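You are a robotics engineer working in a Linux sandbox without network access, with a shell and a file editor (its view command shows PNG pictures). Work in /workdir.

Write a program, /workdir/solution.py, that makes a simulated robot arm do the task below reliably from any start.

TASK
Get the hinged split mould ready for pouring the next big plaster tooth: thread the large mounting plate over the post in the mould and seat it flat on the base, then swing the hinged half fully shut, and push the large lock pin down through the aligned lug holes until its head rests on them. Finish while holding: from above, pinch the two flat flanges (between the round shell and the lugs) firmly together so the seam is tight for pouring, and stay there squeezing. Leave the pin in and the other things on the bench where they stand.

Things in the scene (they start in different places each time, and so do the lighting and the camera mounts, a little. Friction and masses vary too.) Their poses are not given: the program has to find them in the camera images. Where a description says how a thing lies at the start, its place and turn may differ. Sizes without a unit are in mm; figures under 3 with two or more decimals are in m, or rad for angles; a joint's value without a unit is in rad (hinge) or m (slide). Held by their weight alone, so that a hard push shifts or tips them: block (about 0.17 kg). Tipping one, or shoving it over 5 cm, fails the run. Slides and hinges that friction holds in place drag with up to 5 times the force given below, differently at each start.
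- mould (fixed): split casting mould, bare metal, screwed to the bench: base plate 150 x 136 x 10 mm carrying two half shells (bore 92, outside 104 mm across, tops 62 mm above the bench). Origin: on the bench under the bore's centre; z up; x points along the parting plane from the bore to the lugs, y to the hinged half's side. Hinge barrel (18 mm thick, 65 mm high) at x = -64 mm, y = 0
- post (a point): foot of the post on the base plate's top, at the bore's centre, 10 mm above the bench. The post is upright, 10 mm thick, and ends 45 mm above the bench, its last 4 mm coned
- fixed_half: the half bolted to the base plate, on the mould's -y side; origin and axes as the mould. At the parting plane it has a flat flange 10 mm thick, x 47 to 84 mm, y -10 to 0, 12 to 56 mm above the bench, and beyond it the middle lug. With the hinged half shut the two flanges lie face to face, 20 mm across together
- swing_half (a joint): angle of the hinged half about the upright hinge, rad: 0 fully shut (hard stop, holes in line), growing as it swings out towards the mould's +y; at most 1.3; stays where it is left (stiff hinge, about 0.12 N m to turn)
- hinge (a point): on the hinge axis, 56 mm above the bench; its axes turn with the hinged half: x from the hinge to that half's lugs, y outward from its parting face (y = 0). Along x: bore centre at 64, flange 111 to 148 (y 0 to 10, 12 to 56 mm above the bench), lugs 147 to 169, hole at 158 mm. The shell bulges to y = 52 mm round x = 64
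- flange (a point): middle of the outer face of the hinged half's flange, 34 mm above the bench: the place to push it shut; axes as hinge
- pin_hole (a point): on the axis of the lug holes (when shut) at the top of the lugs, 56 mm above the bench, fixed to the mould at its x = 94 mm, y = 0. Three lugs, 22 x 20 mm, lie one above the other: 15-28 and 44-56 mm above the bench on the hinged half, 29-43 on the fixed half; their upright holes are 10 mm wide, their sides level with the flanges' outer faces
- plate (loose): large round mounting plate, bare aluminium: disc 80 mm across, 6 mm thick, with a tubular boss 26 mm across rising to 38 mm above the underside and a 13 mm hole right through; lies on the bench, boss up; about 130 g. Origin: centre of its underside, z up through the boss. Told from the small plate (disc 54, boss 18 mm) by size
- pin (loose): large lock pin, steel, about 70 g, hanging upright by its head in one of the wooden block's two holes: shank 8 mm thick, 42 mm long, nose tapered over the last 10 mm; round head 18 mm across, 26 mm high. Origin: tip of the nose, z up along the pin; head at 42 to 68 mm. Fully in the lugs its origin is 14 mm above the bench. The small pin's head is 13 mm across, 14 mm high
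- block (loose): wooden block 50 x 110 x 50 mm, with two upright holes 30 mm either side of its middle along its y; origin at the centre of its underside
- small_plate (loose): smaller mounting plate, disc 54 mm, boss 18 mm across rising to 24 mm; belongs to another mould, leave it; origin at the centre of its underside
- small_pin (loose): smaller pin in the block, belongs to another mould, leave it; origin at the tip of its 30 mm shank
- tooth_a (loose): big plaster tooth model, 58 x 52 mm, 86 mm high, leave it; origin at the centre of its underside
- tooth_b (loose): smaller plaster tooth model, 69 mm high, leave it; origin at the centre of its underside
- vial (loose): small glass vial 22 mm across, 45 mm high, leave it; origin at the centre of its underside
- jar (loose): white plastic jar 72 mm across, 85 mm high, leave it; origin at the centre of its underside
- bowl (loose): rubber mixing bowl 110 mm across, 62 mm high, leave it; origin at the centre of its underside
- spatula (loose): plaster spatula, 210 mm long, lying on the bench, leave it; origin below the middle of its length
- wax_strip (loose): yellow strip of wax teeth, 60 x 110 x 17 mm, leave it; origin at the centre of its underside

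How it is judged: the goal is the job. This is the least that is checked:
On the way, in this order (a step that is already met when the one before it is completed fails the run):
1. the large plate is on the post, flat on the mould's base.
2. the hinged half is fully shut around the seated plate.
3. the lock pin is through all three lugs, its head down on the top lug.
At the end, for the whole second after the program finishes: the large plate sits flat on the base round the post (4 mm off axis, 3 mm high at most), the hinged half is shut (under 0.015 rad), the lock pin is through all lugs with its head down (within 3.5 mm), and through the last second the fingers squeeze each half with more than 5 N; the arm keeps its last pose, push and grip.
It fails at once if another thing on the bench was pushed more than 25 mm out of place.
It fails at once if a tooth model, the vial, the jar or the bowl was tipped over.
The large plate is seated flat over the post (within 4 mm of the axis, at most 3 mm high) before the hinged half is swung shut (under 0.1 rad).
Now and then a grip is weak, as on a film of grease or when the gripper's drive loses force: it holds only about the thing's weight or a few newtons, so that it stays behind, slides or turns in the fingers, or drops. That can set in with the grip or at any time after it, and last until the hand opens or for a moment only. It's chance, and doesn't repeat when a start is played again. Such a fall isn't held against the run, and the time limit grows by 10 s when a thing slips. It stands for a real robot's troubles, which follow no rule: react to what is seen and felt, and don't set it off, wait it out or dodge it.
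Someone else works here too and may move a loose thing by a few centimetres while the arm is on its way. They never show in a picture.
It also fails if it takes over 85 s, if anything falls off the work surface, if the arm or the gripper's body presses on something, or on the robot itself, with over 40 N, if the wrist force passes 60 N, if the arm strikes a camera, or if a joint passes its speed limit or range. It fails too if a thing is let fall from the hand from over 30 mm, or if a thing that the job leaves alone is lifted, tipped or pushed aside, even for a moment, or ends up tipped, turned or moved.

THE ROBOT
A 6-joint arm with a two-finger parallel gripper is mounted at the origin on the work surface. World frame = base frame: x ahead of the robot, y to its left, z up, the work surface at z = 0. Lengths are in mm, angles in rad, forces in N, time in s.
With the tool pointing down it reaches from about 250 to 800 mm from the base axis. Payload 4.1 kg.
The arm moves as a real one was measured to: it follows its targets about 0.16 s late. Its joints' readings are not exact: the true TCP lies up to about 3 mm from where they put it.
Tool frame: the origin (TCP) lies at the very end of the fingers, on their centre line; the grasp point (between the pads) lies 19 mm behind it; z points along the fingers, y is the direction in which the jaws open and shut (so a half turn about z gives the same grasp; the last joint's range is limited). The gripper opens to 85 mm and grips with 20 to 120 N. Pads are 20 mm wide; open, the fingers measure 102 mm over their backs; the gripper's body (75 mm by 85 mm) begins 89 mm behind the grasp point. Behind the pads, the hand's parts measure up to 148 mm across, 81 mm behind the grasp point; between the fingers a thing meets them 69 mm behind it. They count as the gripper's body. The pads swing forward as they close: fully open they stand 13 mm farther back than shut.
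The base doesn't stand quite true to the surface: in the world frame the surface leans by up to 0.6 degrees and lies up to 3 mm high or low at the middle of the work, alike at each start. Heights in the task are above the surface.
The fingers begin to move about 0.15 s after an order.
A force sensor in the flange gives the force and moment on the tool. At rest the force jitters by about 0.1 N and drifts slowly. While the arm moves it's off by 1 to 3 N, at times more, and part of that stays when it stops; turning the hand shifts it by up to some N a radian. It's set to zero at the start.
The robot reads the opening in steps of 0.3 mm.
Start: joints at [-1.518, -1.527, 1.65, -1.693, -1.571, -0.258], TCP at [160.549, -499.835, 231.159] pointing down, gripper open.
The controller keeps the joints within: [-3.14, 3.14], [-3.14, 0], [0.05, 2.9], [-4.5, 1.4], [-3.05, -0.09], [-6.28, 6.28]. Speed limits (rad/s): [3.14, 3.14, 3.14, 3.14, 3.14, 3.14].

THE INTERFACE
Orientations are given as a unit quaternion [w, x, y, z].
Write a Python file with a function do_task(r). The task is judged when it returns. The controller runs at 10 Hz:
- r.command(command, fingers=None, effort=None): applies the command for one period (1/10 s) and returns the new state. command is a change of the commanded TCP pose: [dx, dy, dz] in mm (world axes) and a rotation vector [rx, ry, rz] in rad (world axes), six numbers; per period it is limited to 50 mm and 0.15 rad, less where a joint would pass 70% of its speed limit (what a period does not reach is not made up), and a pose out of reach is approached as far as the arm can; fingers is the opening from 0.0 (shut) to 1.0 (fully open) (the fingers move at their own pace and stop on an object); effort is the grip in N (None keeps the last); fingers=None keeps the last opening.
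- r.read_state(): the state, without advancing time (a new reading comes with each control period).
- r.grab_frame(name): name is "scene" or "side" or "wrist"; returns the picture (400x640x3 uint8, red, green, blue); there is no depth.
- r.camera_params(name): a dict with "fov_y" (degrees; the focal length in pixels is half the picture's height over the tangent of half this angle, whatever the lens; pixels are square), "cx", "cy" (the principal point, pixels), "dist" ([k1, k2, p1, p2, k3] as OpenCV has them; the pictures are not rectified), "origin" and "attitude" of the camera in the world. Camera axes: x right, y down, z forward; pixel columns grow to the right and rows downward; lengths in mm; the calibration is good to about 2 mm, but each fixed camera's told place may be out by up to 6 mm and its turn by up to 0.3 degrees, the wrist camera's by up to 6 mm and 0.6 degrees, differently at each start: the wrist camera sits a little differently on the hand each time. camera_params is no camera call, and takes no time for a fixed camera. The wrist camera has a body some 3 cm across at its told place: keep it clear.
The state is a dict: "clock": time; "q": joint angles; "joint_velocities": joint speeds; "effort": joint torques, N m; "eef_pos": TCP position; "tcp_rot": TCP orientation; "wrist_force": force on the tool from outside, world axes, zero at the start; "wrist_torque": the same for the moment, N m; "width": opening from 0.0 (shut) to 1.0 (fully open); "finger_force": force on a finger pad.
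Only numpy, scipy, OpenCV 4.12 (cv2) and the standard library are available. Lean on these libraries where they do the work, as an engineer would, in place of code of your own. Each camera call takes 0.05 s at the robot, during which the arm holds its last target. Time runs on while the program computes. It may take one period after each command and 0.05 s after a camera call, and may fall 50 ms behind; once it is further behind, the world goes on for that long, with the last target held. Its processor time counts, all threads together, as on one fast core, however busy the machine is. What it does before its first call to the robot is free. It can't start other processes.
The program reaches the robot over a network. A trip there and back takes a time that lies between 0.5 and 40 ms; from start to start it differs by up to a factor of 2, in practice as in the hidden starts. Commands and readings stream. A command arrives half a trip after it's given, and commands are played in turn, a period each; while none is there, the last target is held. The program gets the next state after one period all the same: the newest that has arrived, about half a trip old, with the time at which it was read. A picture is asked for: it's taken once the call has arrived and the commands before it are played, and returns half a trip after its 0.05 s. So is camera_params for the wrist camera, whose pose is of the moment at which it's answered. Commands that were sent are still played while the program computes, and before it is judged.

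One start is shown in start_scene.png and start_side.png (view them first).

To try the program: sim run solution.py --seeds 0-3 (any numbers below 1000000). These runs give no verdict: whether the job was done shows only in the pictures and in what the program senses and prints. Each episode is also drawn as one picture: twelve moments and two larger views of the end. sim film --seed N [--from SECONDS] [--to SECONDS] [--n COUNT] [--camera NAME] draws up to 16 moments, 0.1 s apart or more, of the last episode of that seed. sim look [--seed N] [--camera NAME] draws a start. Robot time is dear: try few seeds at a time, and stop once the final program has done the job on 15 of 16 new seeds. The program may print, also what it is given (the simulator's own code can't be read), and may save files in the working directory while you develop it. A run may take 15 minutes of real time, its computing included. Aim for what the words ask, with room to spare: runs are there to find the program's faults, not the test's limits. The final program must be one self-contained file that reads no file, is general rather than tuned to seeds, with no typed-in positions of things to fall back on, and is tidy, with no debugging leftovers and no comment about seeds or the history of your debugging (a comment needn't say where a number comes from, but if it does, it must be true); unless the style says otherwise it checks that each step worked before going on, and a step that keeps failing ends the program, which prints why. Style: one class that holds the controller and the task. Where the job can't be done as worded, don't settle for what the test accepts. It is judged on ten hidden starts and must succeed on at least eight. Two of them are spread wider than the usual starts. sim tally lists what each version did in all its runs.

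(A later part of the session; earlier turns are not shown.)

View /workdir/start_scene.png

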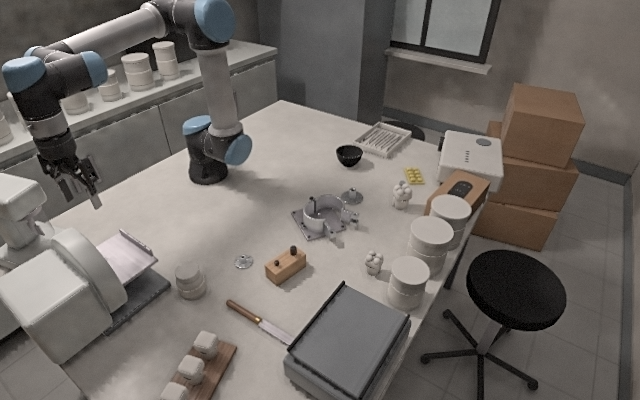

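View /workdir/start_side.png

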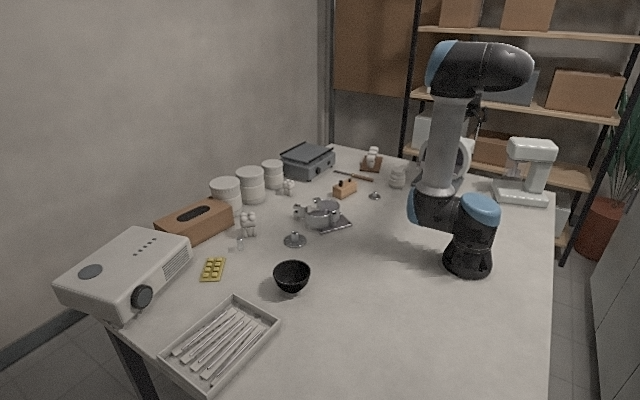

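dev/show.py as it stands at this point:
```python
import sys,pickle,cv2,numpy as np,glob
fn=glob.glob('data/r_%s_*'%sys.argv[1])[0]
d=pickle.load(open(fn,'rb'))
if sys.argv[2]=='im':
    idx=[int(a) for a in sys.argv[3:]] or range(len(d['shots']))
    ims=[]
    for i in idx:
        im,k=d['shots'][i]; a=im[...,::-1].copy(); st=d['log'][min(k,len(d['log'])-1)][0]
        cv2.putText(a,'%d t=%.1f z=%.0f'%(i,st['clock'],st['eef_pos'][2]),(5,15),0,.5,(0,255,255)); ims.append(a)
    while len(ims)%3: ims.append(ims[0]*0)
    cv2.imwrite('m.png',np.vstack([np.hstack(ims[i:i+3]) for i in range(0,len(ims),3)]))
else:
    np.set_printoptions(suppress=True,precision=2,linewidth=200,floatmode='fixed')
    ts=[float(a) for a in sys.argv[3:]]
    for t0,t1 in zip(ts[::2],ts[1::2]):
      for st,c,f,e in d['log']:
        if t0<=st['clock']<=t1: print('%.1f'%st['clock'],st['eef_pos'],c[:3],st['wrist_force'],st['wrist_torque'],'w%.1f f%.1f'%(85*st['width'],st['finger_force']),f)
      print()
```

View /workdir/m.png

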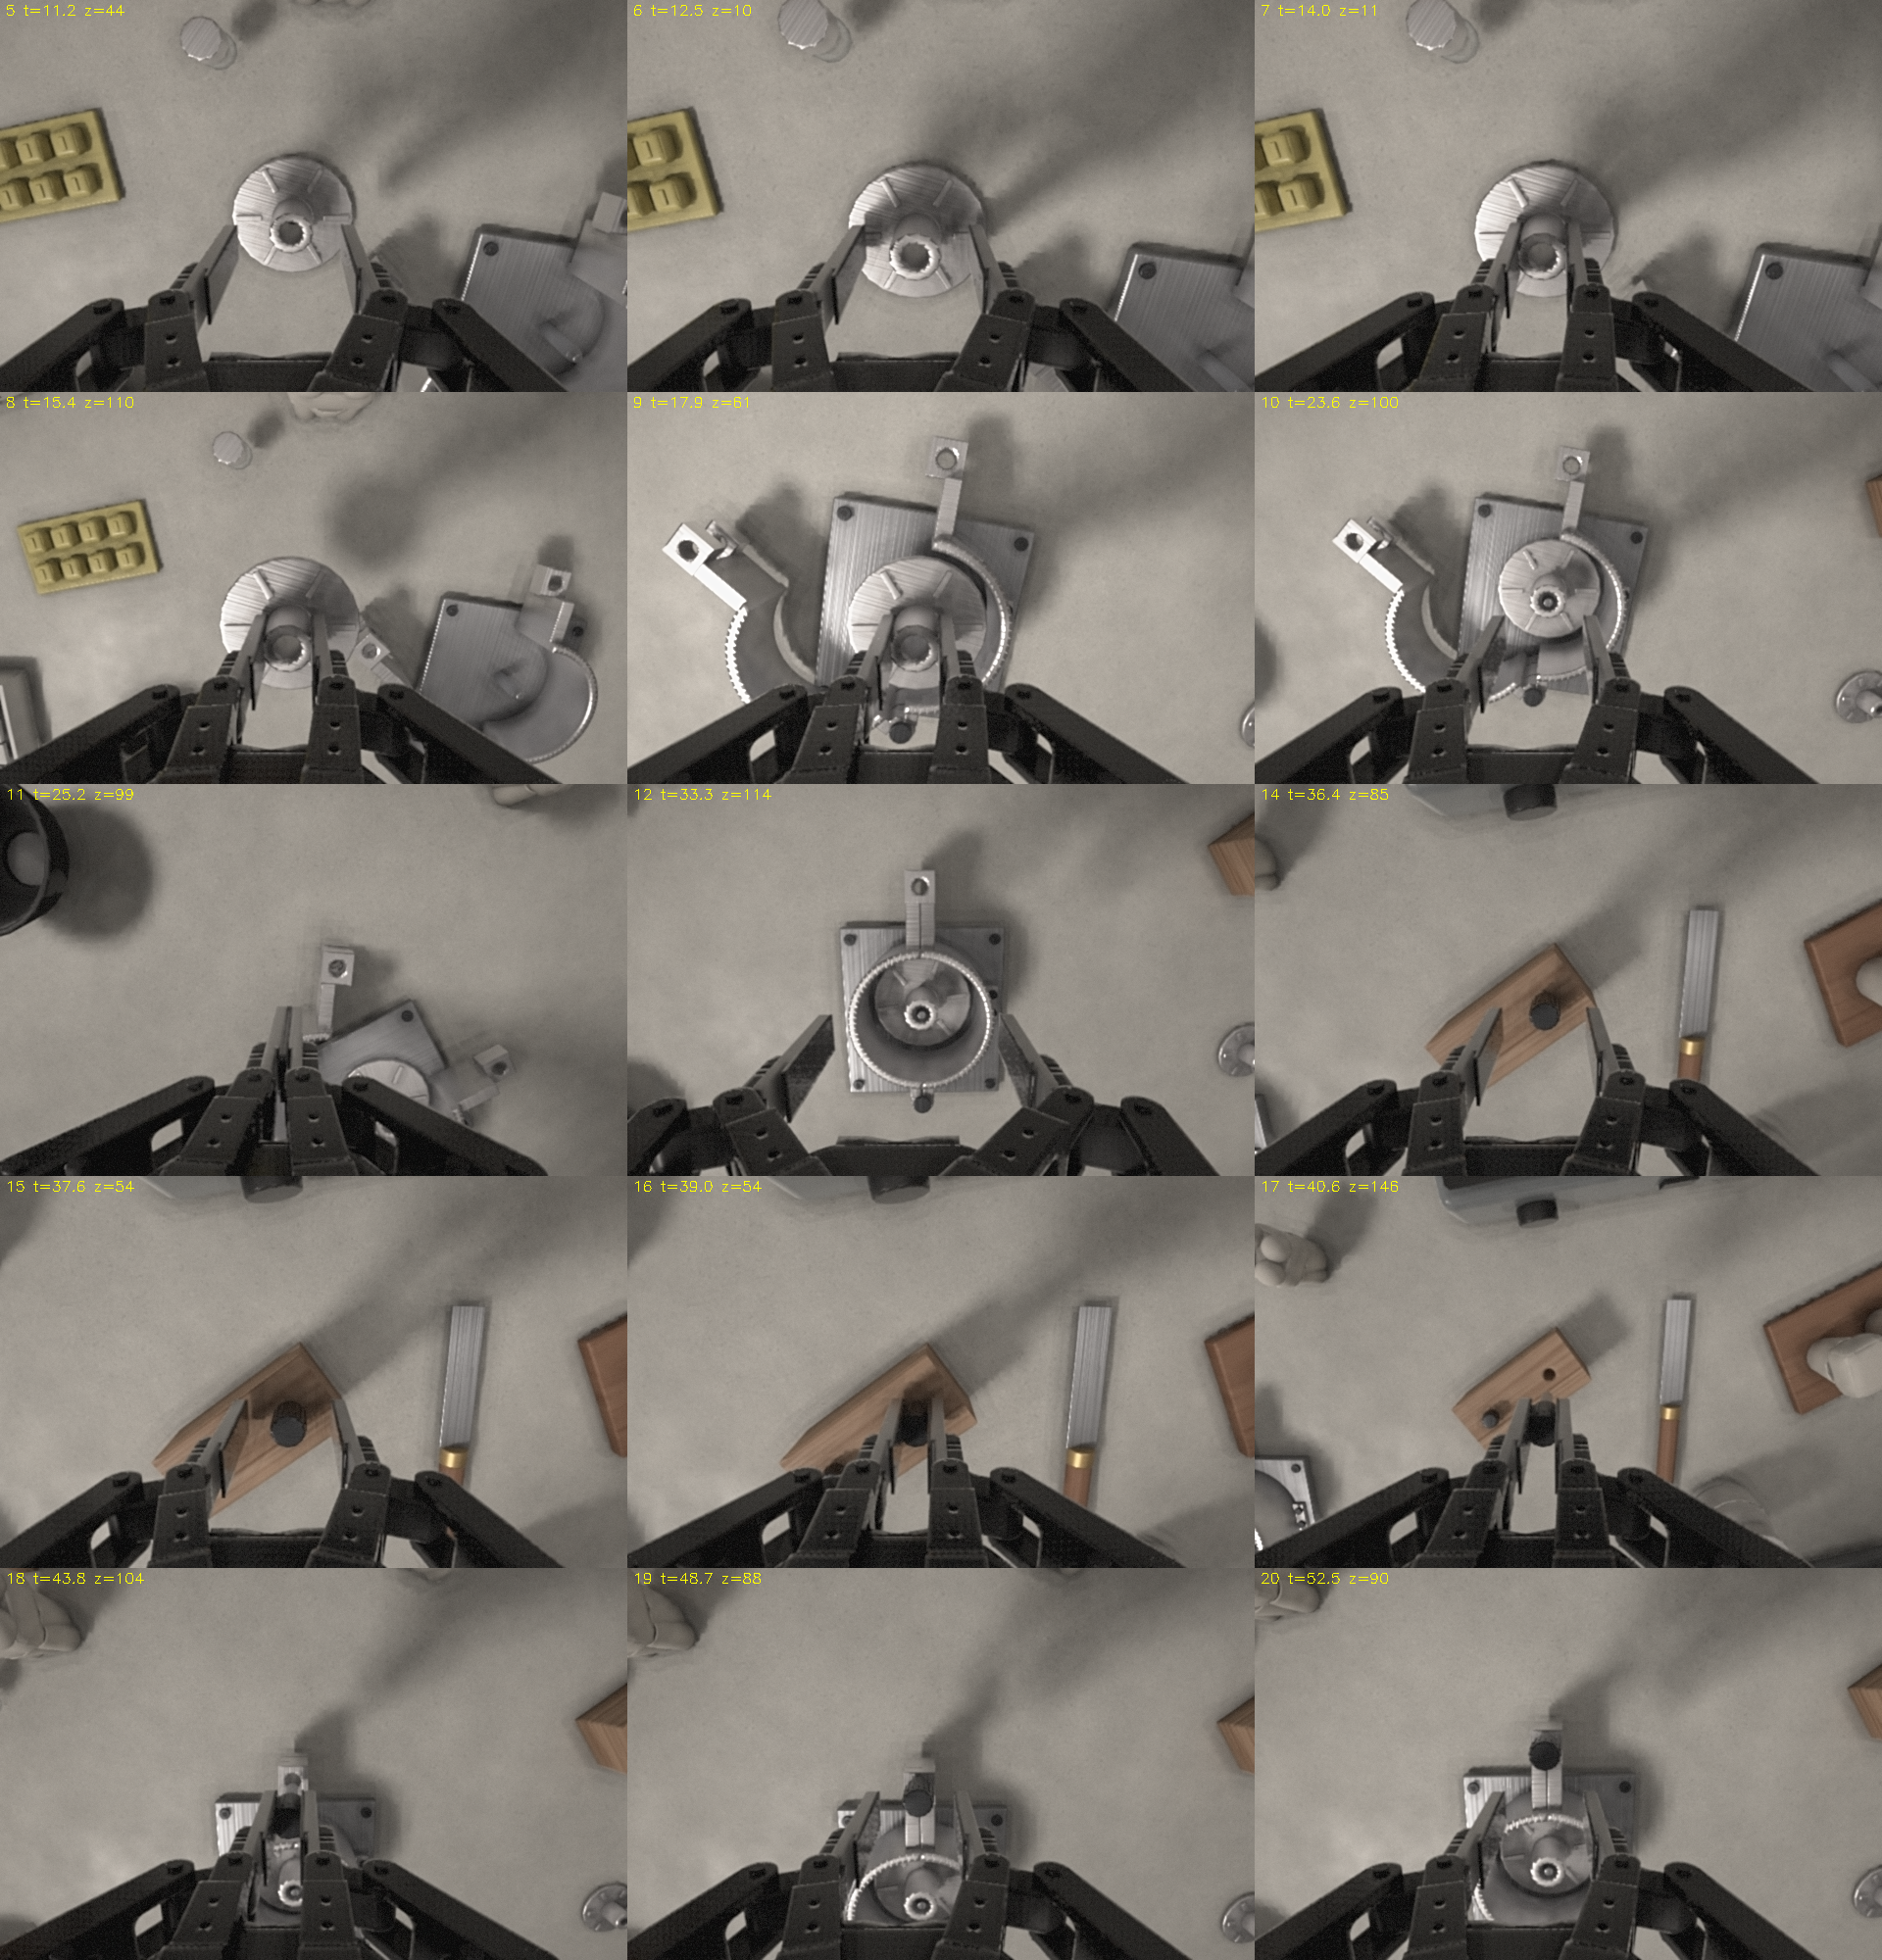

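```bash
cd /workdir; python3 dev/show.py 0 log 23.5 29; python3 - <<'E'
import pickle,glob,numpy as np,cv2
d=pickle.load(open(glob.glob('data/r_0_*')[0],'rb'))
F=np.array([l[0]['wrist_force'] for l in d['log']]);t=[l[0]['clock'] for l in d['log']]
n=np.linalg.norm(F-[-8,-3,0],axis=1); print([(round(t[i],1),round(n[i])) for i in np.argsort(-n)[:12]])
ims=[cv2.resize(d['shots'][i][0][170:330,220:380,::-1],None,fx=4,fy=4,interpolation=cv2.INTER_CUBIC) for i in (15,16,17,18,19,21)]
ims=[np.clip((a/255.)**.7*255,0,255).astype(np.uint8) for a in ims]
cv2.imwrite('m.png',np.vstack([np.hstack(ims[:3]),np.hstack(ims[3:])]))
E
```

View /workdir/m.png

```text
23.6 [518.53  77.85  99.82] [0.00 0.00 0.00] [-8.38 -2.98 -0.59] [-0.12  0.28  0.08] w42.1 f0.0 None
23.6 [518.54  78.06  99.82] [ 0.18  2.51 -0.02] [-8.86 -3.83 -0.66] [-0.15  0.29  0.07] w42.1 f0.0 0.0
23.8 [518.68  79.70  99.82] [ 0.51  6.95 -0.04] [-9.01 -3.69 -0.60] [-0.20  0.28  0.08] w37.2 f0.0 0.0
23.9 [519.06  84.53  99.79] [ 0.77 10.50 -0.06] [-7.53 -4.04 -0.12] [-0.23  0.28  0.06] w22.4 f0.0 0.0
23.9 [519.72  92.88  99.74] [ 0.96 13.16 -0.08] [-7.20 -5.47 -0.91] [-0.22  0.31  0.08] w7.6 f0.0 0.0
24.1 [520.59 104.26  99.68] [ 1.09 14.93 -0.09] [-9.66 -4.30 -1.57] [-0.24  0.29  0.08] w0.0 f0.0 0.0
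24.1 [521.63 117.89  99.56] [ 1.15 15.82 -0.10] [-9.31 -5.22  0.63] [-0.22  0.28  0.09] w0.0 f0.0 0.0
24.2 [522.77 132.91  99.52] [ 1.15 15.82 -0.10] [-7.65 -5.84  0.51] [-0.22  0.28  0.10] w0.0 f0.0 0.0
24.4 [523.92 148.44  99.43] [ 1.09 14.93 -0.09] [-8.85 -7.55  1.22] [-0.26  0.27  0.10] w0.0 f0.0 0.0
24.4 [525.00 163.59  99.34] [ 0.96 13.16 -0.08] [-10.88  -8.94  -0.34] [-0.28  0.31  0.12] w0.0 f0.0 0.0
24.6 [525.98 177.49  99.25] [ 0.77 10.50 -0.06] [-8.49 -8.17  0.49] [-0.23  0.30  0.11] w0.0 f0.0 0.0
24.6 [526.78 189.24  99.17] [ 0.51  6.95 -0.04] [-10.07  -8.73   0.28] [-0.27  0.30  0.14] w0.0 f0.0 0.0
24.8 [527.36 197.96  99.13] [ 0.18  2.51 -0.02] [-9.93 -9.51 -1.01] [-0.27  0.29  0.13] w0.0 f0.0 0.0
24.9 [527.67 202.93  99.06] [0.00 0.00 0.00] [ -8.18 -10.14  -0.67] [-0.31  0.27  0.13] w0.0 f0.0 None
24.9 [527.79 204.84  99.04] [0.00 0.00 0.00] [ -8.49 -10.09  -0.53] [-0.33  0.28  0.13] w0.0 f0.0 None
25.1 [527.83 205.40  99.04] [0.00 0.00 0.00] [ -8.10 -10.61  -0.49] [-0.36  0.27  0.13] w0.0 f0.0 None
25.2 [527.85 205.58  99.05] [0.00 0.00 0.00] [ -8.27 -10.54  -0.42] [-0.36  0.26  0.12] w0.0 f0.0 None
25.3 [527.88 205.60  98.96] [-0.02  0.00 -1.62] [ -8.40 -10.38  -0.38] [-0.36  0.27  0.14] w0.0 f0.0 None
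25.4 [527.91 205.62  97.91] [-0.04  0.01 -4.41] [-7.84 -9.89  0.13] [-0.36  0.26  0.12] w0.0 f0.0 None
25.5 [527.91 205.63  94.85] [-0.06  0.02 -6.50] [ -8.38 -10.41   0.28] [-0.34  0.29  0.13] w0.0 f0.0 None
25.6 [527.87 205.65  89.63] [-0.07  0.02 -7.89] [ -7.86 -10.22   0.55] [-0.33  0.27  0.12] w0.0 f0.0 None
25.7 [527.81 205.66  82.71] [-0.08  0.02 -8.58] [-9.77 -9.21  1.23] [-0.33  0.30  0.12] w0.0 f0.0 None
25.8 [527.72 205.69  74.73] [-0.08  0.02 -8.58] [ -9.12 -10.13   0.25] [-0.32  0.27  0.13] w0.0 f0.0 None
25.9 [527.61 205.69  66.29] [-0.07  0.02 -7.89] [-8.01 -9.53  0.02] [-0.34  0.26  0.13] w0.0 f0.0 None
26.0 [527.52 205.71  58.28] [-0.06  0.02 -6.50] [-8.84 -9.67  1.06] [-0.32  0.27  0.12] w0.0 f0.0 None
26.1 [527.41 205.72  51.20] [-0.04  0.01 -4.41] [ -7.91 -10.72   0.35] [-0.36  0.27  0.11] w0.0 f0.0 None
26.2 [527.34 205.73  45.83] [-0.02  0.00 -1.62] [-9.19 -9.79 -1.12] [-0.35  0.27  0.12] w0.0 f0.0 None
26.3 [527.25 205.73  42.69] [0.00 0.00 0.00] [ -8.79 -10.27  -0.63] [-0.35  0.28  0.13] w0.0 f0.0 None
26.4 [527.26 205.73  41.50] [0.00 0.00 0.00] [ -8.83 -10.44  -0.16] [-0.35  0.30  0.14] w0.0 f0.0 None
26.5 [527.29 205.74  41.17] [0.00 0.00 0.00] [ -9.14 -10.07   0.02] [-0.36  0.30  0.14] w0.0 f0.0 None
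26.6 [527.30 205.74  41.08] [0.00 0.00 0.00] [ -9.05 -10.35  -0.19] [-0.36  0.30  0.13] w0.0 f0.0 None
26.7 [527.31 205.75  41.06] [0.00 0.00 0.00] [ -8.92 -10.35  -0.10] [-0.36  0.29  0.13] w0.0 f0.0 None
26.8 [527.70 205.46  41.05] [ 5.91 -3.86 -0.06] [-10.00 -10.25   0.25] [-0.31  0.36  0.15] w0.0 f0.0 None
26.9 [530.95 203.38  41.05] [ 5.70 -4.16 -0.06] [-9.17 -8.78 -0.70] [-0.32  0.32  0.13] w0.0 f0.0 None
27.0 [535.94 199.87  41.00] [ 5.48 -4.44 -0.06] [-8.64 -9.78  0.29] [-0.29  0.30  0.13] w0.0 f0.0 None
27.1 [541.00 196.03  40.89] [ 5.24 -4.72 -0.06] [-11.91  -5.72   1.33] [0.36 1.36 0.10] w-0.0 f2.1 None
27.2 [546.30 191.57  40.83] [ 4.99 -4.98 -0.06] [-12.73  -5.18   1.64] [0.50 1.28 0.10] w-0.0 f2.1 None
27.3 [551.42 186.79  40.76] [ 4.73 -5.23 -0.06] [-11.53  -4.32   0.65] [0.57 1.19 0.09] w-0.0 f2.1 None
27.4 [556.32 181.73  40.70] [ 4.45 -5.47 -0.06] [-12.21  -4.12   2.24] [0.68 1.10 0.09] w-0.0 f2.1 None
27.5 [560.95 176.43  40.65] [ 4.17 -5.69 -0.05] [-10.75  -2.53   1.99] [0.78 1.01 0.09] w-0.0 f2.1 None
27.6 [565.30 170.90  40.59] [ 3.87 -5.90 -0.05] [-11.38  -2.26   1.18] [0.86 0.90 0.10] w-0.0 f2.1 None
27.7 [569.36 165.15  40.54] [ 3.56 -6.09 -0.05] [-10.84  -1.80   0.04] [0.93 0.76 0.10] w-0.0 f2.1 None
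27.8 [573.13 159.20  40.48] [ 3.24 -6.27 -0.05] [-9.99 -1.16  0.27] [1.03 0.62 0.09] w-0.0 f2.1 None
27.9 [576.58 153.05  40.44] [ 2.91 -6.43 -0.04] [-9.09 -2.13 -0.47] [1.09 0.47 0.10] w-0.0 f2.1 None
28.0 [579.72 146.74  40.39] [ 2.58 -6.57 -0.04] [-8.17 -0.16 -0.40] [1.15 0.30 0.08] w-0.0 f2.2 None
28.1 [582.53 140.27  40.35] [ 2.24 -6.69 -0.04] [-8.94  0.33 -0.50] [1.19 0.15 0.09] w-0.0 f2.2 None
28.2 [585.01 133.65  40.31] [ 1.89 -6.80 -0.03] [-8.87  0.95 -1.30] [ 1.22 -0.01  0.10] w-0.0 f2.2 None
28.3 [587.17 126.93  40.29] [ 1.54 -6.89 -0.03] [-7.08  1.27 -1.42] [ 1.27 -0.29  0.09] w-0.0 f2.2 None
28.4 [588.95 120.09  40.26] [ 1.18 -6.96 -0.03] [-7.44  0.91 -1.15] [ 1.28 -0.46  0.08] w-0.0 f2.2 None
28.5 [590.38 113.17  40.22] [ 0.82 -7.01 -0.02] [-6.21 -0.36 -2.92] [ 1.24 -0.64  0.09] w-0.0 f2.2 None
28.6 [591.44 106.18  40.19] [ 0.46 -7.04 -0.02] [-4.03  1.81 -3.23] [ 1.25 -0.83  0.07] w-0.0 f2.2 None
28.7 [592.15  99.13  40.17] [ 0.10 -7.05 -0.02] [-3.30  2.52 -2.92] [ 1.18 -0.88  0.06] w-0.0 f2.2 None
28.8 [592.48  92.51  40.17] [0.00 0.00 0.00] [-4.91  0.48 -3.69] [ 1.04 -0.78  0.08] w-0.0 f2.1 None
28.9 [592.54  89.30  40.15] [0.00 0.00 0.00] [-4.60  1.03 -2.25] [ 1.02 -0.69  0.06] w-0.0 f2.1 None

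[(31.7, 48), (21.7, 22), (21.8, 22), (21.6, 21), (31.1, 21), (31.2, 20), (21.5, 19), (31.0, 18), (30.9, 14), (47.4, 14), (47.3, 14), (47.2, 14)]
```

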